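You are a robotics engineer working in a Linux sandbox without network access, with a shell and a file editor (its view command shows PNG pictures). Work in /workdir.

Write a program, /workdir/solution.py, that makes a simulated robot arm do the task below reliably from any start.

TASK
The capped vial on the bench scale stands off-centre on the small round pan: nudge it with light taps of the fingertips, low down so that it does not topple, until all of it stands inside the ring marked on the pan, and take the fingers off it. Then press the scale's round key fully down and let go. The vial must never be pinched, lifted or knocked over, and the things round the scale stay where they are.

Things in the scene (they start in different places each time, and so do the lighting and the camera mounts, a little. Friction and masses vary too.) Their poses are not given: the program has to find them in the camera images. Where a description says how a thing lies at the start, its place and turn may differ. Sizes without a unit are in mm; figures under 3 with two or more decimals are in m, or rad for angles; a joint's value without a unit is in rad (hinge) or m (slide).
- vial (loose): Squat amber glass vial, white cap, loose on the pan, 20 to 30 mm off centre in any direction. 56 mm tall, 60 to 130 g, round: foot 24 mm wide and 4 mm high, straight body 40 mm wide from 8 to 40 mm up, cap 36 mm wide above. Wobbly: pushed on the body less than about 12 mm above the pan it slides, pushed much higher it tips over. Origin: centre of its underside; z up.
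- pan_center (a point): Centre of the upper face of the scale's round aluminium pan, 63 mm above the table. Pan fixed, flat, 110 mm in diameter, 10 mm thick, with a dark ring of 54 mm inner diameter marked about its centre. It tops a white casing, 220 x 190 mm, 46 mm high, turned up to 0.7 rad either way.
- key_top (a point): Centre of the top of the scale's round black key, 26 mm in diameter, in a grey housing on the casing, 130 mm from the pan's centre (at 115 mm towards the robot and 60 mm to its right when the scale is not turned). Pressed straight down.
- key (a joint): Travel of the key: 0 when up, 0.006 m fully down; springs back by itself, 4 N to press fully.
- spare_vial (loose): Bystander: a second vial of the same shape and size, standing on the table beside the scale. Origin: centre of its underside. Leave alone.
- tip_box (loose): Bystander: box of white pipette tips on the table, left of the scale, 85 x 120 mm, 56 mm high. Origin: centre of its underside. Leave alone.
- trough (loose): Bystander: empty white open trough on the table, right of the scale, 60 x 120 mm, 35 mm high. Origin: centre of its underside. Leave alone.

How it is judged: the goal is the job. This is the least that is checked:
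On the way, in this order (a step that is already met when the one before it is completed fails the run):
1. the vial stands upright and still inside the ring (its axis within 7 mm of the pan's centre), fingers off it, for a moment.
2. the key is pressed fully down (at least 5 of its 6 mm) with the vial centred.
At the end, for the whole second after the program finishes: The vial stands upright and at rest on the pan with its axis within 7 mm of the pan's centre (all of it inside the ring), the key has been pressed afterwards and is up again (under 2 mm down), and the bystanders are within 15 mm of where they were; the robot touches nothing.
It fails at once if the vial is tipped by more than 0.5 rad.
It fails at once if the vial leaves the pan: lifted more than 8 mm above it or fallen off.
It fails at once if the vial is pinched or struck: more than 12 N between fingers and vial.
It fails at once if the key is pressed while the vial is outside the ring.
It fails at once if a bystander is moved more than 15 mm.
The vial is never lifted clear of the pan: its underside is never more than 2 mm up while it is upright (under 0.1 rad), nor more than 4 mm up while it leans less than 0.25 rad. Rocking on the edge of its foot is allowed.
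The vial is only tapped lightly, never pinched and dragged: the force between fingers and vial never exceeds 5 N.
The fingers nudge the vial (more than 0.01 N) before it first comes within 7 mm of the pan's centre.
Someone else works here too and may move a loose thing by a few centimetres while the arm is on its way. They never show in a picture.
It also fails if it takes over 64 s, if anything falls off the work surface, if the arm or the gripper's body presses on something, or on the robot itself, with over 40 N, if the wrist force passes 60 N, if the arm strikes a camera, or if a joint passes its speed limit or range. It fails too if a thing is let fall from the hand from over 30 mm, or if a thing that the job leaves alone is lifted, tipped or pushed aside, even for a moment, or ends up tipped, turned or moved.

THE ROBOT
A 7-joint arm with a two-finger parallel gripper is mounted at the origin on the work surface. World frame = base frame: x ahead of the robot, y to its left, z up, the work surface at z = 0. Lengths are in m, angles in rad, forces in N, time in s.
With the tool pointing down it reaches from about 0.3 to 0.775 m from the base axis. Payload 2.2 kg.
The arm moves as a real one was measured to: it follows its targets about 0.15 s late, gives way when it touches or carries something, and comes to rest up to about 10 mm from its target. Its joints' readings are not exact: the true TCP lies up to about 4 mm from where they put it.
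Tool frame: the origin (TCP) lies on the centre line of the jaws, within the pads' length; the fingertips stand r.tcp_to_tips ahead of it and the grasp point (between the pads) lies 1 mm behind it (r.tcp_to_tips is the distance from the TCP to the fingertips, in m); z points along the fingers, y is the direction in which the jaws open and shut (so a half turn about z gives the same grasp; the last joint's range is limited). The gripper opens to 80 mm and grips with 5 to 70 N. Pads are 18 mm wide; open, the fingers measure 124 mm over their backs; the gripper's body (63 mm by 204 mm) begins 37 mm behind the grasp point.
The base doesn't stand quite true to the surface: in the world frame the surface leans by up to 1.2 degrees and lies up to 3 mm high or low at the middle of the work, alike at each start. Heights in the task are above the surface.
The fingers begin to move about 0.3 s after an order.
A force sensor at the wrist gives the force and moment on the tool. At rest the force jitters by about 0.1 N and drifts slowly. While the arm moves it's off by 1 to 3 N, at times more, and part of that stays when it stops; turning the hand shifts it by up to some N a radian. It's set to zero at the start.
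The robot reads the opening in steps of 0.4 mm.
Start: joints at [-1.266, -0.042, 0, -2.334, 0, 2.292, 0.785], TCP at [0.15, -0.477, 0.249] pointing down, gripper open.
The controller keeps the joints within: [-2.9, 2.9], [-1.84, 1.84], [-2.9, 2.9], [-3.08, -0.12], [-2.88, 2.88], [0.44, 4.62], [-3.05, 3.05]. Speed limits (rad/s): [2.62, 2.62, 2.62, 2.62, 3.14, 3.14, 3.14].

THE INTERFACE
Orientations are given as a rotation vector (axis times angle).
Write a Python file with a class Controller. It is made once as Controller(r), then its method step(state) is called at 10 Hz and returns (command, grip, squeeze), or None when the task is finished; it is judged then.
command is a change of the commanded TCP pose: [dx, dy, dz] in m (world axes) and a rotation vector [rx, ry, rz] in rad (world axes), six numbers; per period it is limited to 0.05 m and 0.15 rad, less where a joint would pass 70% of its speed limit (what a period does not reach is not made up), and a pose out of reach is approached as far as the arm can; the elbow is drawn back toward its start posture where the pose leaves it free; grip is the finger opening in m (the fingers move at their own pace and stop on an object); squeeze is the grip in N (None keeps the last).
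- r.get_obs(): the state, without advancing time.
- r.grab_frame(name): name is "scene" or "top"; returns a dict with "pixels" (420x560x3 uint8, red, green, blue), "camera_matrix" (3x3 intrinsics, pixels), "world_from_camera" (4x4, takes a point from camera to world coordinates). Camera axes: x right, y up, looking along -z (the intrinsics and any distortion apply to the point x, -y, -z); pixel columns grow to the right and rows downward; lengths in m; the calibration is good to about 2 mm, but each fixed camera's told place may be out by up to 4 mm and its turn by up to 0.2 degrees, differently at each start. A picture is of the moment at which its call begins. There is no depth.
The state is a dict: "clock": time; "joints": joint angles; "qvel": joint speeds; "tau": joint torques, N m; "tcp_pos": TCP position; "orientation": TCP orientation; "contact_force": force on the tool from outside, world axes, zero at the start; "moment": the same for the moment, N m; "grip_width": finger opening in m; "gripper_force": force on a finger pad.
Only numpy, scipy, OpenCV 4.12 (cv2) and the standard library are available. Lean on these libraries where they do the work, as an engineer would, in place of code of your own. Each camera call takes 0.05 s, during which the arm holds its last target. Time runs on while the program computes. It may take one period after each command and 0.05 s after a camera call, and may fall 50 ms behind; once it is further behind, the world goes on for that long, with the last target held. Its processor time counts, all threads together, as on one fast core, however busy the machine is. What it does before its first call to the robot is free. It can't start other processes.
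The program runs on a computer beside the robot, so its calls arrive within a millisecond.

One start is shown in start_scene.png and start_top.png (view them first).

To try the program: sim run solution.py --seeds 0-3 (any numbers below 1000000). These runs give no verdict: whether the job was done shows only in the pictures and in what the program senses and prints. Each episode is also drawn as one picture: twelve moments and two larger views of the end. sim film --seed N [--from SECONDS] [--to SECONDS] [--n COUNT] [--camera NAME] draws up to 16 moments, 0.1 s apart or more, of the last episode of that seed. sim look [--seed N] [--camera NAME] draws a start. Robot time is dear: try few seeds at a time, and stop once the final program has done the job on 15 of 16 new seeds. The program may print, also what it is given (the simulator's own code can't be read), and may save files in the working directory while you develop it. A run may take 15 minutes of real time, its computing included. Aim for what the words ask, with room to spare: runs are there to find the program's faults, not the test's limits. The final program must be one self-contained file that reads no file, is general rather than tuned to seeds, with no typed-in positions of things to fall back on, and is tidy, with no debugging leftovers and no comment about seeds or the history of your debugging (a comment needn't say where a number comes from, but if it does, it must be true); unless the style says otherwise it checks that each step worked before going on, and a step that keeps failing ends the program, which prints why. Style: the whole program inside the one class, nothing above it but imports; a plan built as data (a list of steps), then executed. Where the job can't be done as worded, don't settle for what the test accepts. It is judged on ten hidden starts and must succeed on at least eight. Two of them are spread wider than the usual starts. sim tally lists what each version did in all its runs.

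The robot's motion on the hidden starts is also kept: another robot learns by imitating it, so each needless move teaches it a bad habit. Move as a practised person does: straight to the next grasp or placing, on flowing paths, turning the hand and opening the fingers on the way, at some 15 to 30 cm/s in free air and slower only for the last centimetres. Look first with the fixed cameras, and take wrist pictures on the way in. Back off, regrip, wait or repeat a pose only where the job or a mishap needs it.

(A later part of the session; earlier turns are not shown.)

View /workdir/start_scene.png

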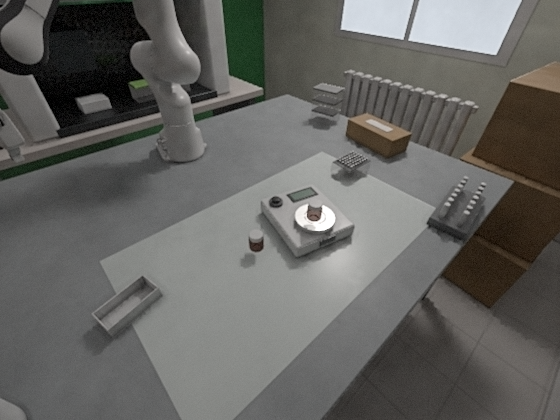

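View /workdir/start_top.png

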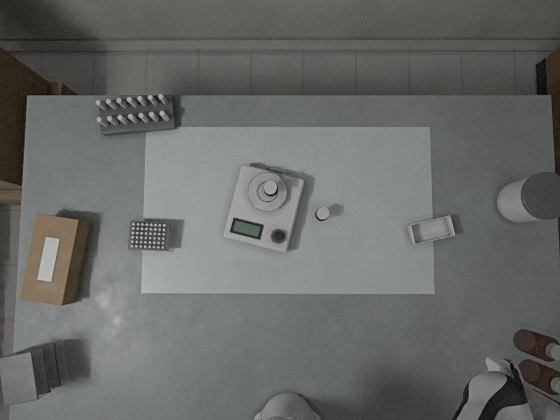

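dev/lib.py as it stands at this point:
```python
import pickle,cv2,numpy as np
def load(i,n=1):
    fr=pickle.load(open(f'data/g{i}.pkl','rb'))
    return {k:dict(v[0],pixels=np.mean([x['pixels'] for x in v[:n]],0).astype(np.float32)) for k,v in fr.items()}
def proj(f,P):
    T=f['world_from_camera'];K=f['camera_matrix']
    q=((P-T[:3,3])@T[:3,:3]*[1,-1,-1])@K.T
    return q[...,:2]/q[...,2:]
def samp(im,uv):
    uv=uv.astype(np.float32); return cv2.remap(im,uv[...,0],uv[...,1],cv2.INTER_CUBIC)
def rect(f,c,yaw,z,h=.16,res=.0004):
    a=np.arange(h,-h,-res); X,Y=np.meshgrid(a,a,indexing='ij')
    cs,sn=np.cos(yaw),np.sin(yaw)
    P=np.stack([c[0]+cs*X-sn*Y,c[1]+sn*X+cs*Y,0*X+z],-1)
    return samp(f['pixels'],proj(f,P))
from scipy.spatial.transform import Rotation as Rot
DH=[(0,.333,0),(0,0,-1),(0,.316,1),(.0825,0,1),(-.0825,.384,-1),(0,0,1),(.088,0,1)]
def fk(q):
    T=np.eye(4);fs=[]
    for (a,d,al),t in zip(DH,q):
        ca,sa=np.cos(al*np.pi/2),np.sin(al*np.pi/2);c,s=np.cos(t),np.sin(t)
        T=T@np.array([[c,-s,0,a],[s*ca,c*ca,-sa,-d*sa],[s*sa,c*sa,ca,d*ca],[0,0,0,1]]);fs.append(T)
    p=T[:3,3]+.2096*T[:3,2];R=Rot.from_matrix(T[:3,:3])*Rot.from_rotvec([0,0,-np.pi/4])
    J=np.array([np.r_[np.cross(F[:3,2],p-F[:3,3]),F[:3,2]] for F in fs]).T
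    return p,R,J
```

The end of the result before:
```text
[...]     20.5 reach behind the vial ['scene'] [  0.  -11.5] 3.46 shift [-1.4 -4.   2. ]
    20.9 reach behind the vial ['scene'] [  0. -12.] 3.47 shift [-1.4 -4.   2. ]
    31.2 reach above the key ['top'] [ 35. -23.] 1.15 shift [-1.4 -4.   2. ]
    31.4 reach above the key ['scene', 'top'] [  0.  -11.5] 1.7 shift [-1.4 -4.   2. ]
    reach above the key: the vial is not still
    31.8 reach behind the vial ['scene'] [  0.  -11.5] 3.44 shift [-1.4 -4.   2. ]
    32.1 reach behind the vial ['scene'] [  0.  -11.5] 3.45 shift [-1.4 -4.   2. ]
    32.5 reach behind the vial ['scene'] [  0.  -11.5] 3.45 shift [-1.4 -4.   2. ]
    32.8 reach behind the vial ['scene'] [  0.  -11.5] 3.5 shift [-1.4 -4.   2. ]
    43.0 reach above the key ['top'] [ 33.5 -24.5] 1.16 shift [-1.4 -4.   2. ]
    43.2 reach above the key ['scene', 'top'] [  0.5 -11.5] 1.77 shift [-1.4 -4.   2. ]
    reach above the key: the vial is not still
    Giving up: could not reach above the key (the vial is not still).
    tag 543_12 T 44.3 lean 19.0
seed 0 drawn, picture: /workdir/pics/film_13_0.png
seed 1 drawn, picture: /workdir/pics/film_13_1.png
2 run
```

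View /workdir/pics/film_13_1.png

```bash
cd /workdir; cat > dev/lg.py <<'E'
import sys
from lib import *
np.set_printoptions(precision=1,suppress=True,linewidth=220,formatter={'float':lambda x:'%6.1f'%x})
d=pickle.load(open(f'data/r{sys.argv[1]}.pkl','rb'));a,b=map(float,sys.argv[2:4])
for l in d['log']:
    if a<=l['clock']<=b:
        u=l['heading'] if l['heading'] is not None else np.array([1.,0,0]);B=np.array([u,[-u[1],u[0],0],[0,0,1]])
        e=l['pose']-l['due'];e[5]=(e[5]+np.pi)%(2*np.pi)-np.pi
        print('%5.2f'%l['clock'],l['cur'][:9],B@(l['pose'][:3]-d['pan'])*1000,'err',B@e[:3]*1000,np.degrees(e[3:]),'trim',B@l['trim'][:3]*1000,'F',B@l['contact_force'],''.join('-0+'[int(np.round(x))+1] for x in l['slip']))
E
python3 dev/lg.py 651_-71 2.5 12; python3 dev/lg.py 543_12 5.5 11; python3 dev/lg.py 543_12 15 24
```

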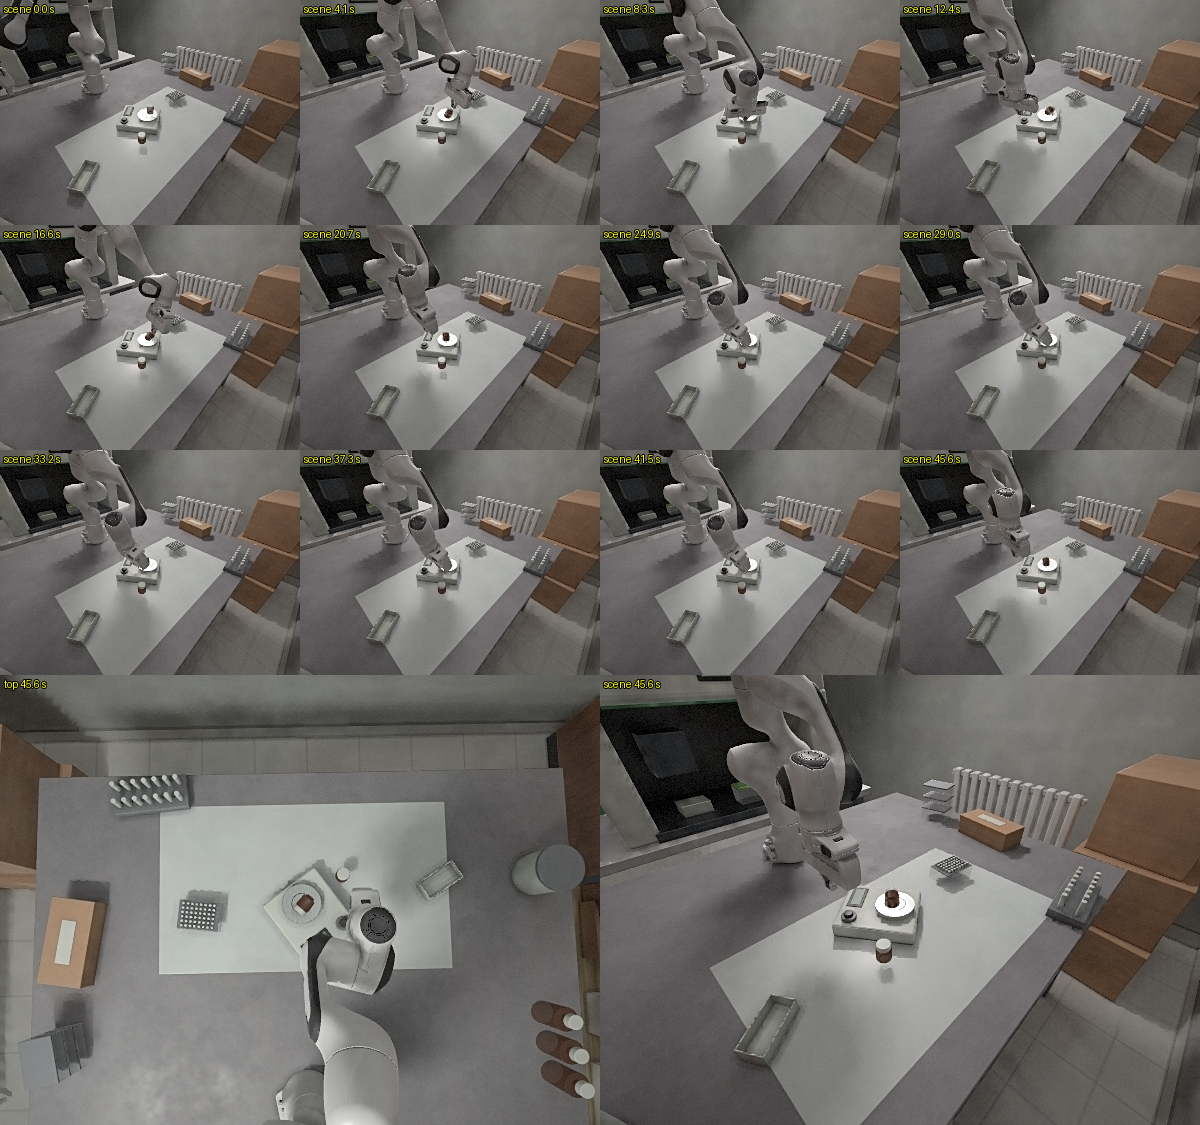

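```text
 2.63 reach beh [  -0.0  -80.4  102.8] err [  -7.0   -7.5    3.5] [   1.6   -0.6    1.0] trim [   0.9    0.1    0.1] F [  -0.3    0.3   -0.8] ++++--+
 2.73 reach beh [ -13.7  -62.8   99.1] err [  -2.5   -9.5    3.4] [   1.7   -0.6    0.9] trim [   1.0    0.2    0.0] F [   0.2    1.1   -2.6] ++0+--+
 2.83 reach beh [ -33.2  -41.5   96.0] err [  -3.8   -7.9    3.9] [   1.8   -0.7    0.8] trim [   1.0    0.3   -0.1] F [  -1.1    1.5   -0.0] ++-+--+
 2.98 reach beh [ -57.7  -17.0   86.5] err [  -5.0   -8.8    1.7] [   1.8   -0.3    0.7] trim [   1.2    0.4   -0.2] F [  -0.3    1.7    0.5] ++-+-0+
 3.08 reach beh [ -62.3   -8.6   75.6] err [  -3.7   -7.6    0.3] [   1.6   -0.1    0.5] trim [   1.4    0.7   -0.3] F [  -2.2    2.3    1.0] ++-+-++
 3.18 reach beh [ -59.6   -6.5   60.2] err [  -1.3   -6.5   -2.6] [   1.0    0.7    0.1] trim [   1.6    0.9   -0.3] F [   0.7    0.7   -1.4] ++-+-++
 3.33 reach beh [ -54.4   -5.8   39.3] err [   2.2   -5.8   -4.2] [   0.7    1.3   -0.2] trim [   1.6    1.1   -0.1] F [   1.2    0.9   -1.9] ++-+-++
 3.43 reach beh [ -53.2   -5.2   29.6] err [   2.3   -5.2   -1.5] [   0.6    1.3   -0.3] trim [   1.4    1.5    0.2] F [   0.3    0.7    0.4] ++-+-++
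 3.53 reach beh [ -52.4   -5.2   19.6] err [   2.1   -5.2   -2.2] [   0.5    1.2   -0.3] trim [   1.1    1.9    0.4] F [   0.3    1.3   -2.4] ++-+-++
 3.68 reach beh [ -51.7   -3.6   11.4] err [   2.0   -3.6   -3.5] [   0.1    0.9   -0.1] trim [   0.8    2.6    0.9] F [   0.4    0.6   -1.1] ++-+-++
 3.78 tap the v [ -51.3   -2.2   10.1] err [   1.9   -2.2   -1.3] [  -0.2    0.5   -0.0] trim [   0.5    3.2    1.5] F [   0.8    0.7   -0.4] ++-+-++
 3.88 tap the v [ -50.5   -1.2    8.7] err [   2.3   -1.2    0.4] [  -0.4    0.2    0.1] trim [   0.1    3.6    1.8] F [   0.5    0.9   -0.8] ++-+-++
 3.98 tap the v [ -49.8   -0.3    7.2] err [   2.8   -0.3    0.7] [  -0.7   -0.1    0.2] trim [  -0.3    3.8    1.7] F [   0.3    0.3   -0.6] 0+-+0+0
 4.08 tap the v [ -49.2    0.3    6.4] err [   2.9    0.3    0.3] [  -0.6   -0.2   -0.2] trim [  -0.8    3.9    1.6] F [   0.5    0.6   -0.8] -+0+++-
 4.18 tap the v [ -47.6    0.8    6.3] err [   2.8    0.6    0.2] [  -0.3   -0.1   -0.5] trim [  -1.3    3.9    1.6] F [   0.7    0.8   -0.9] -+0+++-
 4.28 tap the v [ -44.2    1.2    6.3] err [   3.1    0.9    0.2] [   0.2    0.0   -0.6] trim [  -1.8    3.8    1.5] F [   0.4    0.8   -0.7] -+0+++-
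 4.38 tap the v [ -40.3    1.6    6.1] err [   3.4    1.0    0.1] [   0.5    0.1   -0.6] trim [  -2.3    3.6    1.5] F [   0.0   -0.0   -0.8] -+0+++-
 4.48 tap the v [ -37.6    1.9    6.0] err [   2.8    1.2   -0.1] [   0.7    0.1   -0.6] trim [  -2.9    3.4    1.5] F [   0.1    0.6   -0.9] -+00++-
 4.58 tap the v [ -36.1    2.3    5.9] err [   1.6    1.4   -0.1] [   0.7    0.1   -0.4] trim [  -3.5    3.2    1.5] F [   0.4    0.9   -0.7] -+-00+-
 4.68 tap the v [ -35.9    2.7    5.9] err [   0.7    1.7   -0.1] [   0.5   -0.0   -0.2] trim [  -3.8    2.9    1.5] F [   1.1    0.2   -0.2] 00-00+-
 4.78 tap the v [ -36.8    2.7    5.6] err [  -0.2    1.7   -0.5] [   0.2   -0.1   -0.0] trim [  -4.0    2.6    1.5] F [   0.6    0.4   -0.9] 00---+-
 4.88 tap the v [ -37.6    2.5    5.0] err [  -1.0    1.5   -1.1] [  -0.0   -0.2    0.1] trim [  -3.9    2.2    1.6] F [   1.3    0.8    0.8] 00---+-
 5.03 tap the v [ -37.4    2.6    5.1] err [  -0.9    1.6   -1.0] [  -0.2   -0.2    0.2] trim [  -3.7    1.9    1.8] F [   0.3    0.2    0.2] --0-0+-
 5.13 tap the v [ -37.3    2.5    5.2] err [  -0.8    1.5   -0.8] [   0.0   -0.1    0.2] trim [  -3.5    1.6    2.0] F [   0.4    0.2   -0.9] --0-+0-
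 5.23 tap the v [ -37.4    2.2    5.4] err [  -0.6    1.0   -0.7] [   0.4    0.0    0.0] trim [  -3.4    1.3    2.2] F [   1.0    0.7   -0.5] -0+0+0-
 5.33 tap the v [ -38.6    2.0    5.4] err [  -0.4    0.1   -0.7] [   0.7    0.2   -0.1] trim [  -3.3    1.1    2.3] F [   0.8    0.6   -0.9] 00+++-0
 5.43 tap the v [ -41.0    2.5    6.0] err [  -1.1   -0.1   -0.1] [   0.7    0.2   -0.3] trim [  -3.2    1.1    2.5] F [   0.2    0.6   -0.9] 00+++-0
 5.53 tap the v [ -42.5    3.1    6.6] err [  -2.1    0.1    0.5] [   0.6    0.1   -0.3] trim [  -3.0    1.1    2.5] F [   0.1    0.9   -0.6] -00+00-
 5.63 tap the v [ -40.7    3.1    6.9] err [  -1.6    0.1    0.8] [   0.3    0.1   -0.1] trim [  -2.6    1.1    2.4] F [  -0.5    0.0   -0.5] -0-00+-
 5.73 tap the v [ -36.0    3.1    7.2] err [   0.3    0.1    1.2] [   0.0    0.2    0.1] trim [  -2.3    1.1    2.2] F [   0.5    1.4    0.3] -0-0-+-
 5.83 tap the v [ -31.6    3.6    7.3] err [   2.0    0.6    1.2] [  -0.0    0.0    0.1] trim [  -2.4    1.0    2.0] F [   1.0    1.0   -0.9] -0-00+-
 5.93 tap the v [ -29.8    3.4    6.6] err [   2.7    0.4    0.6] [   0.1   -0.1    0.2] trim [  -2.8    0.9    1.8] F [   0.3    1.1   -0.4] -0000+-
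 6.03 tap the v [ -30.3    3.0    6.0] err [   2.0    0.0   -0.1] [   0.2   -0.1    0.2] trim [  -3.3    0.8    1.7] F [   0.4    0.8   -0.6] -0000+-
 6.13 tap the v [ -31.7    2.7    5.6] err [   0.6   -0.3   -0.5] [   0.4   -0.0    0.1] trim [  -3.7    0.8    1.7] F [   0.4    0.3   -0.8] -000++-
 6.28 tap the v [ -33.1    2.6    5.7] err [  -0.8   -0.4   -0.4] [   0.5    0.0   -0.1] trim [  -3.7    0.9    1.8] F [   0.3    0.1   -0.8] -0000+-
 6.38 tap the v [ -33.2    2.6    5.8] err [  -0.9   -0.4   -0.3] [   0.5    0.1   -0.2] trim [  -3.5    1.0    1.9] F [   0.4    0.6   -0.8] 0000000
 6.48 tap the v [ -33.5    2.6    6.0] err [  -0.8   -0.3   -0.1] [   0.4    0.0   -0.2] trim [  -3.3    1.1    1.9] F [   0.6    0.3   -0.8] 000-000
 6.58 tap the v [ -34.7    2.7    6.3] err [  -1.0   -0.0    0.2] [   0.3    0.0   -0.1] trim [  -3.2    1.1    1.9] F [   0.7    0.5   -0.6] 000-000
 6.68 tap the v [ -36.0    2.5    6.3] err [  -1.4   -0.0    0.2] [   0.1   -0.0   -0.0] trim [  -3.0    1.1    1.9] F [   0.2    1.3   -0.5] 000-0+-
 6.78 tap the v [ -35.2    2.2    6.2] err [  -1.2   -0.3    0.1] [   0.0    0.0   -0.0] trim [  -2.7    1.1    1.8] F [  -0.1    0.3   -0.8] -0--0+-
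 6.88 tap the v [ -31.7    2.1    6.0] err [   0.1   -0.4   -0.1] [   0.1   -0.0    0.1] trim [  -2.5    1.2    1.8] F [   0.2    0.9    0.2] -0--0+-
 6.98 tap the v [ -27.8    2.1    5.9] err [   1.4   -0.4   -0.2] [   0.1   -0.0    0.1] trim [  -2.5    1.3    1.8] F [   0.6    0.7   -0.3] -00-++-
 7.08 tap the v [ -26.3    2.2    5.8] err [   1.6   -0.3   -0.2] [   0.3   -0.0    0.1] trim [  -2.7    1.3    1.9] F [   0.5    0.9   -0.8] -00-++-
 7.18 tap the v [ -26.6    2.1    5.7] err [   1.2   -0.4   -0.3] [   0.5    0.0    0.1] trim [  -3.1    1.4    1.9] F [   0.0    0.3   -0.4] -00-++-
 7.28 reach abo [ -27.0    2.0    5.6] err [   0.7   -0.5   -0.4] [   0.7    0.1   -0.0] trim [  -3.3    1.5    2.0] F [   0.3    0.9   -0.7] -00-+0-
 7.43 reach abo [ -28.1    2.1    5.7] err [  -0.4   -0.4   -0.4] [   0.7    0.1   -0.1] trim [  -3.4    1.6    2.1] F [   0.2    0.6   -0.6] 00-0000
 7.53 reach abo [ -28.6    2.2    5.9] err [  -0.9   -0.3   -0.2] [   0.6    0.0   -0.0] trim [  -3.3    1.7    2.1] F [   0.3    0.8   -0.8] +--00-+
 7.63 reach abo [ -30.0    2.5    6.5] err [  -1.7    0.0    0.1] [   0.4   -0.1    0.2] trim [  -3.2    1.7    2.2] F [   0.8    0.5   -1.1] +-0-0-+
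 7.73 reach abo [ -33.5    3.6    8.9] err [  -2.6    1.2    0.5] [   0.4   -0.4    0.4] trim [  -3.0    1.7    2.2] F [  -0.3    0.1   -1.0] +-0-+-+
 7.83 reach abo [ -38.1    5.6   14.6] err [  -3.4    3.2    0.3] [   0.5   -0.8    0.3] trim [  -2.8    1.6    2.1] F [  -0.5    0.7   -1.2] +-+-+--
 7.93 reach abo [ -40.6    6.9   24.9] err [  -3.5    4.6    0.1] [   0.5   -1.0    0.1] trim [  -2.5    1.4    2.1] F [  -1.8    0.4   -0.4] +-+-+--
 8.03 reach abo [ -40.9    7.9   38.9] err [  -2.3    5.6    1.3] [   0.4   -1.0   -0.0] trim [  -2.4    1.2    2.1] F [   1.1    0.5   -1.4] +-+-+--
 8.13 reach abo [ -41.0    8.2   53.9] err [  -1.1    5.9    3.4] [   0.4   -1.0   -0.1] trim [  -2.2    1.0    2.0] F [   1.0    0.3   -0.7] +-+-+--
 8.23 reach abo [ -42.0    7.5   67.6] err [  -0.7    5.3    4.2] [   0.4   -0.9   -0.1] trim [  -2.2    0.7    1.8] F [  -0.0    0.8    0.6] --+-+--
 8.33 reach abo [ -42.7    5.2   78.5] err [  -0.3    4.2    3.0] [   0.5   -0.8    0.1] trim [  -2.1    0.5    1.6] F [   1.8    1.7    0.8] --+-++-
 8.43 reach abo [ -41.6   -3.1   83.5] err [   0.2    4.5    0.8] [   0.1   -0.3   -0.0] trim [  -2.1    0.4    1.5] F [   0.2    0.7    0.5] --+-++-
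 8.53 reach abo [ -36.4  -20.3   81.8] err [   2.3    5.5   -1.4] [  -0.9    0.8   -0.7] trim [  -2.1    0.3    1.5] F [  -1.5    1.0   -1.1] --+-++-
 8.63 reach abo [ -29.6  -41.5   77.1] err [   5.3    6.5   -4.1] [  -1.4    1.5   -1.4] trim [  -2.1    0.3    1.5] F [   2.7    1.3   -2.4] --+-++-
 8.78 reach abo [ -21.2  -73.3   72.8] err [   7.9    7.4   -4.8] [  -1.7    1.8   -2.7] trim [  -2.2    0.2    1.6] F [   0.8    2.1   -0.5] --+-++-
 8.93 reach abo [ -21.1  -99.3   67.8] err [   4.6    4.5   -0.6] [  -1.3    1.5   -2.5] trim [  -2.4    0.1    1.7] F [   0.3   -3.3    1.0] -0+-++-
 9.08 press the [ -22.7 -116.7   53.7] err [   2.5   -2.2    1.6] [  -0.6    1.2   -1.3] trim [  -2.6   -0.1    1.7] F [   1.1   -2.1    0.5] -++-++-
 9.23 press the [ -24.5 -127.9   37.9] err [   0.4   -4.6    1.6] [  -0.5    1.0   -0.8] trim [  -2.7    0.2    1.5] F [  -0.4   -1.3   -1.2] -++-++-
 9.33 press the [ -24.7 -131.0   30.3] err [   0.2   -4.5    0.0] [  -0.4    0.8   -0.5] trim [  -2.8    0.9    1.2] F [   0.0   -0.2   -1.0] -++-++-
 9.43 press the [ -24.5 -131.6   26.3] err [   0.3   -4.3   -2.2] [  -0.2    0.5    0.0] trim [  -2.8    1.6    1.2] F [  -0.2   -0.6    0.2] -++-++-
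 9.53 press the [ -24.7 -130.8   24.3] err [   0.2   -3.4   -1.2] [  -0.0    0.2    0.3] trim [  -2.9    2.2    1.5] F [   0.1   -0.0   -0.2] -++0++-
 9.63 press the [ -25.2 -130.4   21.0] err [  -0.3   -3.1    1.2] [   0.0    0.1    0.5] trim [  -2.9    2.6    1.7] F [   0.2    0.6    0.7] -+++++0
 9.73 press the [ -25.4 -130.4   15.6] err [  -0.5   -3.1    2.1] [   0.1    0.0    0.5] trim [  -2.8    3.0    1.5] F [  -0.0   -0.5   -0.0] -+0+0+0
 9.83 press the [ -25.5 -129.9    9.3] err [  -0.6   -2.6    1.5] [   0.1    0.0    0.5] trim [  -2.8    3.5    1.2] F [  -0.3   -0.5    0.3] 0+0+0++
 9.93 press the [ -25.5 -129.1    3.8] err [  -0.6   -1.8    0.3] [   0.1   -0.0    0.5] trim [  -2.7    3.9    1.0] F [  -0.7   -1.6    0.6] 0+0+0++
10.03 press the [ -25.6 -128.9   -0.0] err [  -0.7   -1.6    0.0] [   0.2    0.1    0.5] trim [  -2.6    4.2    1.0] F [   0.3   -2.3    1.9] 0+0+0++
10.13 press the [ -25.6 -128.9   -2.0] err [  -0.7   -1.6    1.6] [   0.2    0.1    0.5] trim [  -2.5    4.5    1.0] F [   1.0   -2.6    3.2] ++-+-++
10.23 press the [ -25.6 -128.8   -2.4] err [  -0.7   -1.5    4.7] [   0.2    0.1    0.5] trim [  -2.4    4.7    1.0] F [   0.4   -7.6   11.0] ++-+-++
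10.33 press the [ -25.6 -128.9   -2.4] err [  -0.7   -1.6    8.1] [   0.2    0.1    0.5] trim [  -2.2    5.0    1.0] F [   0.3   -7.3   12.4] ++-+-++
10.43 press the [ -25.6 -128.9   -2.5] err [  -0.7   -1.6   11.5] [   0.2    0.1    0.5] trim [  -2.1    5.3    1.0] F [   0.4   -7.4   14.4] +0-+-0+
10.53 press the [ -25.5 -128.9   -2.5] err [  -0.7   -1.6   13.3] [   0.2    0.1    0.5] trim [  -2.0    5.6    1.0] F [   0.0   -7.9   14.3] +--0--+
10.63 press the [ -25.5 -128.5   -1.9] err [  -0.7   -1.2    9.0] [   0.2    0.0    0.5] trim [  -2.0    5.7    1.0] F [   0.6   -3.5    3.6] +---0-+
10.73 press the [ -25.4 -126.6    1.6] err [  -0.5    0.7    1.3] [   0.1   -0.3    0.5] trim [  -1.9    5.8    1.0] F [   0.4   -2.0    0.9] 0-0-0-+
10.83 press the [ -24.8 -122.6   11.1] err [   0.1    4.7   -2.1] [   0.0   -1.1    0.5] trim [  -1.9    5.7    1.0] F [   0.6   -0.8   -1.2] 0-0-+-0
10.93 press the [ -24.4 -120.3   24.3] err [   0.5    7.0   -1.9] [  -0.0   -1.4    0.3] trim [  -1.9    5.5    1.0] F [   1.1    0.2   -0.6] 0-+-+-0
11.03 press the [ -24.1 -119.7   37.4] err [   0.8    7.6    0.1] [  -0.0   -1.4    0.2] trim [  -1.9    5.0    1.0] F [   0.9    0.1    1.2] 0-+-+-0
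11.13 press the [ -24.0 -120.3   46.0] err [   0.9    7.0    3.0] [   0.0   -1.2    0.1] trim [  -2.1    4.3    1.0] F [   0.6   -0.5    1.2] 0-0-+-+
11.23 press the [ -24.2 -122.0   47.9] err [   0.7    5.3    3.9] [   0.0   -0.9    0.1] trim [  -2.3    3.5    1.0] F [  -0.7   -0.6    0.6] 0-0-+-+
11.33 probe [ -24.6 -123.9   46.7] err [   0.3    3.4    2.7] [   0.1   -0.5    0.1] trim [  -2.4    2.7    1.0] F [   0.1   -1.1   -0.1] 0-0-+-+
11.48 probe [ -25.5 -125.4   45.8] err [  -0.6    1.9    1.8] [   0.1   -0.3    0.1] trim [  -2.4    2.2    0.5] F [  -0.3   -0.5   -0.5] +-0-0-+
11.58 probe [ -25.8 -125.8   45.5] err [  -0.9    1.5    1.5] [   0.1   -0.2    0.1] trim [  -2.3    1.8    0.2] F [  -0.1   -0.4   -0.1] +-0-0-+
11.68 probe [ -26.0 -126.6   45.0] err [  -1.0    1.3    0.6] [   0.1   -0.1    0.1] trim [  -2.1    1.6   -0.1] F [   0.2   -0.2    0.6] +-0-0-+
11.78 probe [ -26.3 -128.0   44.9] err [  -0.8    2.5   -1.5] [   0.1    0.0    0.1] trim [  -2.0    1.4   -0.2] F [   0.4    0.2   -0.4] +-0-+-+
11.88 probe [ -26.5 -130.1   48.3] err [  -0.3    4.4   -3.9] [   0.1    0.1    0.1] trim [  -2.0    1.2   -0.1] F [   0.6   -0.8   -1.6] +-+-+-+
11.98 probe [ -26.7 -132.0   57.7] err [   0.2    5.9   -4.8] [   0.0    0.1    0.0] trim [  -1.9    0.9    0.2] F [   0.3    0.0   -0.5] +--0--+
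 5.63 reach beh [ -41.3    9.3   89.1] err [  -2.7   30.0    3.1] [  -1.9   -0.2   -4.3] trim [  -2.3   -8.6   -2.2] F [  -0.8   -1.5    0.1] -++++--
 5.73 reach beh [ -47.1   13.5   88.4] err [  -0.5   28.8    2.4] [  -2.3   -0.2   -4.4] trim [  -2.3   -8.7   -2.2] F [   1.6   -1.9   -0.7] -++++--
 5.83 reach beh [ -55.0   19.0   88.1] err [  -0.5   29.0    2.1] [  -2.3   -0.1   -3.9] trim [  -2.3   -8.9   -2.3] F [  -0.5   -1.1   -0.1] -++++--
 5.98 reach beh [ -67.0   27.5   85.8] err [  -1.9   30.2    1.7] [  -2.4   -0.3   -3.9] trim [  -2.4   -9.2   -2.4] F [  -0.3    1.8   -0.1] -+++++-
 6.08 reach beh [ -69.9   28.6   78.7] err [  -2.0   29.0    2.0] [  -2.1   -0.4   -2.9] trim [  -2.4   -9.6   -2.5] F [  -2.9   -0.9    1.2] -++-++-
 6.18 reach beh [ -66.2   28.8   65.5] err [   1.2   28.8    0.8] [  -1.4    0.5   -1.2] trim [  -2.5   -9.9   -2.6] F [  -0.2   -1.0    0.1] -++-++-
 6.33 reach beh [ -62.6   26.4   44.9] err [   3.0   26.4   -0.4] [  -1.0    1.1    0.0] trim [  -2.6  -10.2   -2.6] F [   0.4   -1.0   -2.1] -++-++-
 6.43 reach beh [ -61.9   25.3   34.2] err [   2.5   25.3    1.5] [  -1.0    1.0    0.3] trim [  -2.5  -10.5   -2.6] F [  -0.5   -2.5    0.2] 0++-++-
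 6.53 reach beh [ -61.0   25.0   23.3] err [   2.5   25.0    0.4] [  -0.9    1.0    0.5] trim [  -2.2  -10.9   -2.8] F [  -0.1   -1.3   -1.1] 0++-++-
 6.63 reach beh [ -60.5   24.6   15.6] err [   2.3   24.6   -1.7] [  -0.8    0.9    0.5] trim [  -2.1  -11.1   -2.8] F [  -0.6   -1.0   -1.0] -++-++-
 6.73 reach beh [ -60.4   24.0   11.9] err [   1.9   24.0   -1.8] [  -0.7    0.7    0.5] trim [  -2.1  -11.1   -2.5] F [  -0.4   -0.3   -0.3] -++-++-
 6.83 tap the v [ -60.3   23.7   10.3] err [   1.6   23.7    0.0] [  -0.7    0.5    0.4] trim [  -2.1  -11.1   -2.2] F [  -0.2   -1.1   -1.3] -++-++-
< truncated lines 102-126 >
...-0.5   -1.1   -0.5] +0+0+++
 9.43 tap the v [ -36.0   22.2    6.1] err [   0.6   21.6    0.1] [  -0.1   -0.3   -0.0] trim [  -2.1  -11.1   -3.3] F [  -0.5   -1.2   -0.7] +0++00+
 9.53 tap the v [ -36.5   21.9    6.5] err [   1.4   21.4    0.4] [  -0.1   -0.3   -0.0] trim [  -2.1  -11.1   -3.3] F [   0.1   -0.9   -0.8] ++0+00+
 9.63 tap the v [ -37.5   21.4    7.2] err [   1.4   20.9    1.1] [  -0.1   -0.5    0.0] trim [  -2.1  -11.1   -3.3] F [  -0.5   -1.3   -0.4] +0+-00+
 9.73 tap the v [ -37.4   21.5    7.2] err [   1.0   20.9    1.1] [  -0.1   -0.5    0.0] trim [  -2.1  -11.1   -3.6] F [  -0.5   -1.3   -0.2] +-+-+++
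 9.83 tap the v [ -36.1   21.9    6.3] err [   0.2   21.3    0.2] [  -0.1   -0.3   -0.0] trim [  -2.1  -11.1   -3.8] F [  -1.0   -1.0   -0.0] +-+-+++
 9.93 tap the v [ -33.5   22.1    5.2] err [  -0.4   21.5   -0.9] [  -0.1   -0.2   -0.0] trim [  -2.1  -11.1   -3.8] F [  -0.7   -1.4   -0.7] +-+-+++
10.03 tap the v [ -30.7   21.9    4.8] err [  -0.6   21.4   -1.3] [  -0.1   -0.1    0.0] trim [  -2.1  -11.1   -3.6] F [  -0.6   -1.0   -0.5] +-+-+++
10.13 tap the v [ -28.9   21.9    5.2] err [  -0.2   21.3   -0.9] [  -0.2   -0.1    0.0] trim [  -2.1  -11.1   -3.4] F [  -0.4   -1.0   -0.5] +-+-+++
10.23 tap the v [ -28.3   22.1    5.7] err [   0.2   21.6   -0.3] [  -0.2   -0.2    0.0] trim [  -2.1  -11.1   -3.2] F [  -0.5   -0.9   -0.1] +-+-+++
10.33 reach abo [ -28.2   22.2    6.2] err [   0.3   21.7    0.1] [  -0.2   -0.3    0.0] trim [  -2.1  -11.1   -3.1] F [  -0.7   -1.0   -0.8] +-+-+++
10.43 reach abo [ -28.1   22.3    6.3] err [   0.4   21.7    0.3] [  -0.2   -0.3    0.0] trim [  -2.1  -11.1   -3.1] F [  -0.5   -1.1   -0.2] +-+-+++
10.53 reach abo [ -28.1   22.3    6.4] err [   0.4   21.7    0.3] [  -0.2   -0.3    0.0] trim [  -2.1  -11.1   -3.2] F [  -0.7   -1.1   -0.9] +-+++0+
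10.63 reach abo [ -28.7   22.0    6.8] err [   0.4   21.4    0.3] [  -0.2   -0.4    0.0] trim [  -2.1  -11.1   -3.3] F [  -0.2   -1.0   -1.5] 0-0+0-+
10.73 reach abo [ -32.0   20.3    9.2] err [  -0.3   19.8    0.8] [  -0.3   -0.8    0.1] trim [  -2.1  -11.1   -3.3] F [   0.2   -0.7   -1.2] 0-0+0-+
10.83 reach abo [ -36.8   18.9   14.4] err [  -1.3   18.4    0.1] [  -0.3   -1.2    0.1] trim [  -2.1  -11.1   -3.4] F [   1.2   -1.5   -0.9] --0+0-+
10.93 reach abo [ -40.8   18.6   23.8] err [  -2.9   18.1   -1.0] [  -0.3   -1.2    0.0] trim [  -2.1  -11.1   -3.4] F [  -0.4   -1.5   -0.1] --0+--+
15.03 reach beh [   9.2  -10.4   87.1] err [  17.8   -7.0    1.1] [  -0.8   -1.1   -4.2] trim [ -10.2    4.8   -3.4] F [  -1.2    0.1   -0.2] ++++---
15.18 reach beh [  -3.7   -9.8   86.9] err [  17.3   -7.3    0.9] [  -0.6   -1.2   -4.7] trim [ -10.2    4.8   -3.4] F [  -2.5   -1.3   -1.5] ++++---
15.28 reach beh [ -10.4   -8.9   86.8] err [  19.0   -7.1    0.8] [  -0.6   -1.3   -4.6] trim [ -10.2    4.8   -3.5] F [  -3.1   -1.9   -1.0] ++++---
15.38 reach beh [ -19.6   -8.3   86.9] err [  18.0   -7.2    0.9] [  -0.5   -1.4   -3.9] trim [ -10.2    4.8   -3.5] F [  -1.9    0.1    0.3] ++++---
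15.53 reach beh [ -30.9   -7.9   84.7] err [  17.3   -7.6    1.3] [  -0.4   -1.5   -3.9] trim [ -10.2    4.8   -3.5] F [  -3.8   -2.4    0.2] ++++-+-
15.63 reach beh [ -32.4   -8.4   77.9] err [  18.1   -8.3    2.5] [  -0.5   -1.3   -3.0] trim [ -10.2    4.8   -3.6] F [  -2.8   -2.1    0.2] ++00-++
15.73 reach beh [ -30.2  -10.2   64.7] err [  19.6  -10.2    1.6] [  -0.8   -0.6   -2.0] trim [ -10.2    4.8   -3.8] F [  -3.8   -2.5   -1.5] ++---++
15.88 reach beh [ -27.0  -10.6   42.7] err [  21.1  -10.6   -1.0] [  -0.9   -0.1   -1.1] trim [ -10.2    4.8   -3.8] F [  -2.3   -2.0   -1.2] ++---++
15.98 reach beh [ -27.1   -7.5   37.3] err [  19.8   -7.5    6.0] [  -0.9   -0.7   -0.8] trim [ -10.2    4.8   -3.7] F [  -3.8   -0.4   10.7] ++---++
16.08 reach beh [ -27.9   -5.5   36.8] err [  18.0   -5.5   14.9] [  -0.9   -1.2   -0.7] trim [ -10.2    4.8   -4.2] F [  -4.3   -1.6   16.3] 0+---++
16.23 reach beh [ -29.0   -3.9   36.5] err [  16.1   -3.9   21.5] [  -1.0   -1.7   -0.7] trim [ -10.2    4.8   -4.8] F [  -5.8   -2.2   20.8] 0+-0-+0
16.33 tap the v [ -29.1   -3.0   36.2] err [  15.6   -3.0   24.7] [  -1.0   -1.9   -0.6] trim [ -10.2    4.8   -5.5] F [  -7.1   -2.5   25.5] -+-0++-
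16.43 tap the v [ -28.9   -1.4   36.1] err [  15.4   -1.4   27.7] [  -1.0   -2.0   -0.1] trim [ -10.2    4.8   -6.3] F [  -7.4   -2.9   26.5] -+0+++-
16.53 tap the v [ -28.8    0.6   35.7] err [  15.2    0.6   29.2] [  -0.7   -1.9    0.2] trim [ -10.2    4.8   -7.1] F [  -7.3   -2.9   27.4] -++++0-
16.63 tap the v [ -28.9    2.4   35.3] err [  14.7    2.5   29.2] [  -0.3   -1.8    0.4] trim [ -10.2    4.8   -7.8] F [  -7.4   -1.2   27.6] -++++0-
16.73 tap the v [ -27.5    3.6   34.4] err [  14.3    3.7   28.3] [  -0.1   -1.5    0.4] trim [ -10.2    4.8   -8.0] F [  -7.6   -1.1   28.8] -0+-+--
16.83 tap the v [ -25.2    4.2   34.3] err [  13.5    4.5   28.2] [   0.1   -1.3    0.5] trim [ -10.2    4.8   -8.0] F [  -8.0   -1.0   31.0] --0-+--
16.93 tap the v [ -22.7    4.7   34.3] err [  12.5    5.3   28.2] [   0.2   -1.1    0.4] trim [ -10.2    4.8   -8.0] F [  -8.0   -0.6   29.5] --0-+--
17.03 tap the v [ -19.0    4.0   33.7] err [  12.9    4.8   27.3] [   0.2   -0.7    0.4] trim [ -10.2    4.7   -8.0] F [  -6.8   -1.9   27.2] --0-+--
17.13 tap the v [ -15.7    2.4   33.6] err [  13.8    3.3   26.3] [   0.3   -0.3    0.3] trim [ -10.2    4.7   -8.0] F [  -6.6   -3.4   28.3] --0-+--
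17.23 tap the v [ -13.8    1.4   33.4] err [  14.8    2.4   25.5] [   0.4   -0.1    0.3] trim [ -10.2    4.8   -8.0] F [  -6.0   -2.7   27.2] --00+--
17.33 tap the v [ -13.6    1.2   33.4] err [  14.9    2.2   25.3] [   0.4   -0.0    0.2] trim [ -10.2    4.8   -8.0] F [  -5.7   -2.9   26.6] --00+--
17.43 reach abo [ -13.8    1.1   33.4] err [  14.8    2.0   25.3] [   0.4   -0.0    0.1] trim [ -10.2    4.8   -8.0] F [  -5.9   -2.5   26.4] --00+-0
17.58 reach abo [ -13.9    0.9   33.4] err [  14.7    1.8   25.4] [   0.3    0.0   -0.0] trim [ -10.2    4.8   -8.0] F [  -6.0   -2.2   25.9] --00+-0
17.68 reach abo [ -13.9    0.7   33.4] err [  14.6    1.7   25.3] [   0.3    0.0   -0.1] trim [ -10.2    4.8   -8.0] F [  -5.6   -2.7   25.6] 0-00+-0
17.78 reach abo [ -14.8    0.3   33.4] err [  14.3    1.3   25.0] [   0.3    0.0   -0.1] trim [ -10.2    4.8   -8.0] F [  -5.6   -1.8   23.6] +-+++-+
17.88 reach abo [ -17.2   -1.1   33.0] err [  14.5    0.2   22.6] [   0.4    0.1   -0.1] trim [ -10.2    4.8   -8.0] F [  -4.6    0.9    9.6] +-+++-0
17.98 reach abo [ -19.5   -4.1   29.7] err [  15.9   -2.4   13.4] [   0.5    0.4    0.0] trim [ -10.2    4.8   -8.0] F [  -3.5   -1.7    0.5] +-+++--
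18.08 reach abo [ -20.2   -6.2   28.4] err [  17.6   -4.2    1.6] [   0.6    0.9    0.1] trim [ -10.2    4.8   -8.0] F [  -2.7   -1.8   -1.3] +-+++--
18.18 reach abo [ -21.3   -4.8   33.3] err [  18.0   -2.7   -6.2] [   0.6    1.0    0.1] trim [ -10.2    4.8   -8.0] F [  -2.9   -1.7   -1.1] +-+++--
18.28 reach abo [ -23.0   -2.7   45.3] err [  17.7   -0.5   -7.2] [   0.5    0.9    0.1] trim [ -10.2    4.8   -7.8] F [  -3.6   -1.5   -0.6] +-+0+--
18.38 reach abo [ -24.5   -2.4   60.6] err [  17.6   -0.0   -4.8] [   0.5    0.8    0.1] trim [ -10.2    4.8   -7.5] F [  -3.2   -1.5   -0.2] --+-+--
18.48 reach abo [ -22.9   -2.3   74.6] err [  18.2    0.4   -2.5] [   0.5    0.6   -0.0] trim [ -10.2    4.8   -7.3] F [  -4.2   -2.5    1.3] ----++-
18.58 reach abo [ -10.0   -3.9   81.5] err [  19.7   -0.4   -1.8] [  -0.1    1.3   -0.1] trim [ -10.2    4.8   -7.2] F [  -4.9   -3.2    0.5] ----++-
18.68 reach abo [  14.8   -5.2   80.7] err [  21.4   -0.3   -2.6] [  -0.8    2.4   -0.2] trim [ -10.2    4.8   -7.2] F [  -2.5   -1.1    1.0] ----++-
18.78 reach abo [  46.3   -5.7   76.2] err [  26.1    0.9   -5.2] [  -1.1    3.0   -0.4] trim [ -10.2    4.8   -7.2] F [  -3.6   -4.2    1.4] ----++-
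18.88 reach abo [  77.2   -7.3   72.3] err [  30.1    1.0   -7.2] [  -0.9    3.1   -0.7] trim [ -10.2    4.8   -7.1] F [  -1.4   -1.6    1.4] ----++-
19.03 reach abo [ 112.5  -11.9   69.5] err [  27.9   -1.3   -5.9] [  -1.0    2.9   -0.9] trim [ -10.2    4.8   -7.0] F [  -0.5   -2.5    0.9] -0--++-
19.18 reach abo [ 128.5  -17.6   61.7] err [  23.2   -5.6   -2.0] [  -0.6    2.4   -0.7] trim [ -10.2    4.8   -6.8] F [  -0.5   -2.8   -0.4] -+--++-
19.38 reach beh [-123.9   71.5   44.5] err [ -16.5   16.3    2.2] [  -0.6    2.0   -0.4] trim [   7.8   -8.2   -6.8] F [   2.4    0.6   -0.1] -+0-++-
19.58 reach beh [-132.0   75.2   27.4] err [ -16.9   16.2   -2.1] [  -0.4    1.7   -0.3] trim [   7.8   -8.2   -7.3] F [   1.8    1.2   -0.9] -++-++-
19.68 reach beh [-133.9   74.9   23.7] err [ -18.4   15.8   -5.3] [  -0.2    1.4   -0.3] trim [   7.8   -8.2   -6.8] F [   2.2    1.7   -0.8] --+-++-
19.78 reach beh [-134.0   73.6   24.1] err [ -18.0   14.2   -5.3] [  -0.1    0.9   -0.2] trim [   7.8   -8.2   -6.1] F [   2.2    0.2    0.1] --0-+0-
19.93 reach beh [-137.4   72.7   28.9] err [ -17.4   11.0   -4.8] [  -0.1    0.4   -0.1] trim [   7.8   -8.2   -5.7] F [   2.6    1.1   -0.7] -------
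20.03 reach beh [-140.9   71.5   36.2] err [ -17.9    8.1   -5.8] [  -0.1   -0.3   -0.1] trim [   7.8   -8.2   -5.4] F [   2.8    1.6   -1.0] -------
20.13 reach beh [-143.7   70.8   48.8] err [ -18.6    6.2   -5.1] [  -0.0   -0.6   -0.2] trim [   7.8   -8.2   -5.2] F [   3.2    1.8    0.3] -------
20.28 reach beh [-145.1   71.5   70.7] err [ -17.8    5.8   -2.2] [   0.2   -0.9   -0.3] trim [   7.8   -8.2   -5.0] F [   3.2    1.8    0.6] --+++--
20.38 reach beh [-142.8   71.3   81.0] err [ -18.0    8.4   -1.2] [  -0.2   -0.8   -0.2] trim [   7.8   -8.2   -4.9] F [   1.4    1.1    1.1] -++++--
20.48 reach beh [-133.7   65.1   87.4] err [ -18.7   11.5    1.7] [  -0.7   -0.9   -0.8] trim [   7.8   -8.2   -4.8] F [   2.3    1.1   -0.7] -++++--
20.63 reach beh [-114.2   50.3   89.6] err [ -19.7   16.1    3.6] [  -2.0   -1.0   -2.3] trim [   7.8   -8.2   -4.9] F [   1.9    1.7    0.6] -++++--
20.73 reach beh [-101.0   39.5   87.9] err [ -20.5   18.4    1.9] [  -2.4   -0.9   -2.7] trim [   7.8   -8.2   -5.0] F [   2.1    1.2    0.8] -++++--
20.83 reach beh [ -87.2   26.5   85.1] err [ -19.2   17.1    0.6] [  -2.2   -1.1   -2.4] trim [   7.8   -8.2   -5.0] F [   1.7    0.8    2.1] -+++++-
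20.98 reach beh [ -77.1   16.0   71.9] err [ -18.4   14.2   -0.8] [  -1.6   -1.1   -1.2] trim [   7.8   -8.2   -5.0] F [   2.2    0.6    0.3] -++0++-
21.08 reach beh [ -74.6   17.4   59.4] err [ -17.4   15.9   -0.6] [  -0.7   -0.5   -0.4] trim [   7.8   -8.2   -5.0] F [   1.2    1.9    0.3] -++0++-
21.18 reach beh [ -73.0   19.4   44.9] err [ -17.0   17.9   -2.2] [  -0.2   -0.1    0.0] trim [   7.8   -8.2   -5.0] F [   2.4    2.4   -1.5] -++0++-
21.28 reach beh [ -71.3   20.3   31.5] err [ -16.5   18.8   -3.1] [  -0.1    0.1    0.3] trim [   7.8   -8.2   -4.8] F [   2.2    0.8   -1.1] -++0++-
21.38 reach beh [ -69.7   20.2   21.3] err [ -15.9   18.7   -3.5] [  -0.1    0.1    0.4] trim [   7.8   -8.2   -4.4] F [   1.6    1.6   -0.5] -++0++-
21.48 reach beh [ -68.8   19.2   15.6] err [ -15.6   17.7   -3.7] [  -0.2    0.0    0.4] trim [   7.8   -8.2   -3.9] F [   2.4    1.3   -0.7] 0++0++-
21.58 reach beh [ -68.4   18.2   13.2] err [ -15.7   16.7   -2.5] [  -0.2   -0.0    0.4] trim [   7.8   -8.2   -3.3] F [   2.1    1.4    0.3] 0++0++-
21.68 tap the v [ -68.1   17.8   11.8] err [ -15.8   16.3   -0.4] [  -0.2   -0.1    0.4] trim [   7.8   -8.2   -2.9] F [   2.3    1.0    1.0] 0++0++-
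21.78 tap the v [ -67.6   17.7   10.4] err [ -15.7   16.2    1.0] [  -0.2   -0.2    0.4] trim [   7.8   -8.2   -2.8] F [   2.3    1.3    0.4] 0++0++0
21.88 tap the v [ -67.1   17.5    9.3] err [ -15.3   16.0    1.0] [  -0.2   -0.2    0.5] trim [   7.8   -8.2   -3.0] F [   2.2    1.6    0.5] +++0+++
21.98 tap the v [ -66.1   17.1    8.8] err [ -14.8   15.6    0.8] [  -0.2   -0.2    0.5] trim [   7.8   -8.2   -3.2] F [   2.0    1.7    0.5] +++-+++
22.08 tap the v [ -64.0   16.6    9.0] err [ -14.5   15.1    0.9] [  -0.2   -0.2    0.6] trim [   7.8   -8.2   -3.3] F [   2.2    1.1    0.3] +0+-+++
22.18 tap the v [ -60.9   15.9    9.3] err [ -14.4   14.3    1.2] [  -0.1   -0.2    0.5] trim [   7.8   -8.2   -3.5] F [   2.6    1.3    0.4] +0+-+++
22.28 tap the v [ -57.3   15.4    9.3] err [ -14.3   13.7    1.2] [  -0.0   -0.2    0.4] trim [   7.8   -8.2   -3.7] F [   2.3    1.0    1.0] +0+-+++
22.38 tap the v [ -54.3   15.3    9.0] err [ -14.3   13.5    0.9] [   0.0   -0.2    0.3] trim [   7.8   -8.2   -3.9] F [   2.1    1.5    0.5] +0+-+++
22.48 tap the v [ -52.9   15.3    8.8] err [ -14.2   13.5    0.7] [  -0.0   -0.2    0.2] trim [   7.8   -8.2   -4.1] F [   2.3    1.2    0.6] +0+-0++
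22.58 tap the v [ -52.8   15.3    8.7] err [ -14.3   13.5    0.6] [  -0.0   -0.2    0.0] trim [   7.8   -8.2   -4.2] F [   2.1    1.2    0.7] +00--++
22.68 tap the v [ -52.8   15.3    8.7] err [ -14.3   13.5    0.7] [  -0.0   -0.3   -0.1] trim [   7.8   -8.2   -4.3] F [   2.1    1.3    0.8] +00--++
22.78 tap the v [ -52.8   15.3    8.7] err [ -14.3   13.5    0.7] [  -0.0   -0.2   -0.2] trim [   7.8   -8.2   -4.5] F [   2.4    1.5    0.8] +00--++
22.88 tap the v [ -52.9   15.4    8.7] err [ -14.4   13.6    0.6] [  -0.1   -0.2   -0.2] trim [   7.8   -8.2   -4.6] F [   2.5    1.4    0.6] ++-0-++
22.98 tap the v [ -53.1   15.5    8.6] err [ -14.3   13.7    0.6] [  -0.2   -0.1   -0.2] trim [   7.8   -8.2   -4.7] F [   2.4    1.2    0.8] 0+-0-00
23.08 tap the v [ -54.5   15.5    8.7] err [ -13.9   13.7    0.6] [  -0.3   -0.1   -0.1] trim [   7.8   -8.2   -4.8] F [   3.3    1.3   -0.0] -+-+---
23.18 tap the v [ -58.9   14.6    8.8] err [ -15.2   12.8    0.7] [  -0.4   -0.3   -0.2] trim [   7.8   -8.2   -4.9] F [   2.3    0.6    0.6] -+-+---
23.28 tap the v [ -63.9   13.9    8.5] err [ -17.6   12.1    0.5] [  -0.5   -0.4   -0.5] trim [   7.8   -8.2   -5.1] F [   2.4    1.9    1.1] -+-+---
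23.38 tap the v [ -66.2   13.7    7.8] err [ -18.9   11.9   -0.3] [  -0.6   -0.4   -0.6] trim [   7.8   -8.2   -5.2] F [   1.8    1.4    0.8] 0+-+---
23.48 tap the v [ -64.8   13.6    7.2] err [ -18.2   11.8   -0.8] [  -0.5   -0.4   -0.4] trim [   7.8   -8.2   -5.1] F [   1.6    1.5    0.1] ++00--0
23.58 tap the v [ -60.9   13.0    7.4] err [ -16.8   11.3   -0.7] [  -0.4   -0.3   -0.1] trim [   7.8   -8.2   -5.0] F [   2.3    2.3    0.8] +0+0--+
23.68 tap the v [ -56.6   12.4    7.7] err [ -15.7   10.6   -0.3] [  -0.2   -0.2    0.2] trim [   7.8   -8.2   -4.8] F [   2.9    1.5    0.3] +0+0--+
23.78 tap the v [ -54.0   12.0    8.0] err [ -15.0   10.2   -0.1] [  -0.2   -0.2    0.3] trim [   7.8   -8.2   -4.8] F [   2.5    1.2    0.6] +0+0--+
23.88 tap the v [ -53.5   12.0    8.0] err [ -15.1   10.2   -0.1] [  -0.2   -0.1    0.2] trim [   7.8   -8.2   -4.7] F [   2.2    1.3    0.6] +0+0--+
23.98 tap the v [ -53.6   12.0    8.0] err [ -15.2   10.2   -0.1] [  -0.2   -0.1    0.2] trim [   7.8   -8.2   -4.7] F [   2.4    1.3    0.4] +000--+
```

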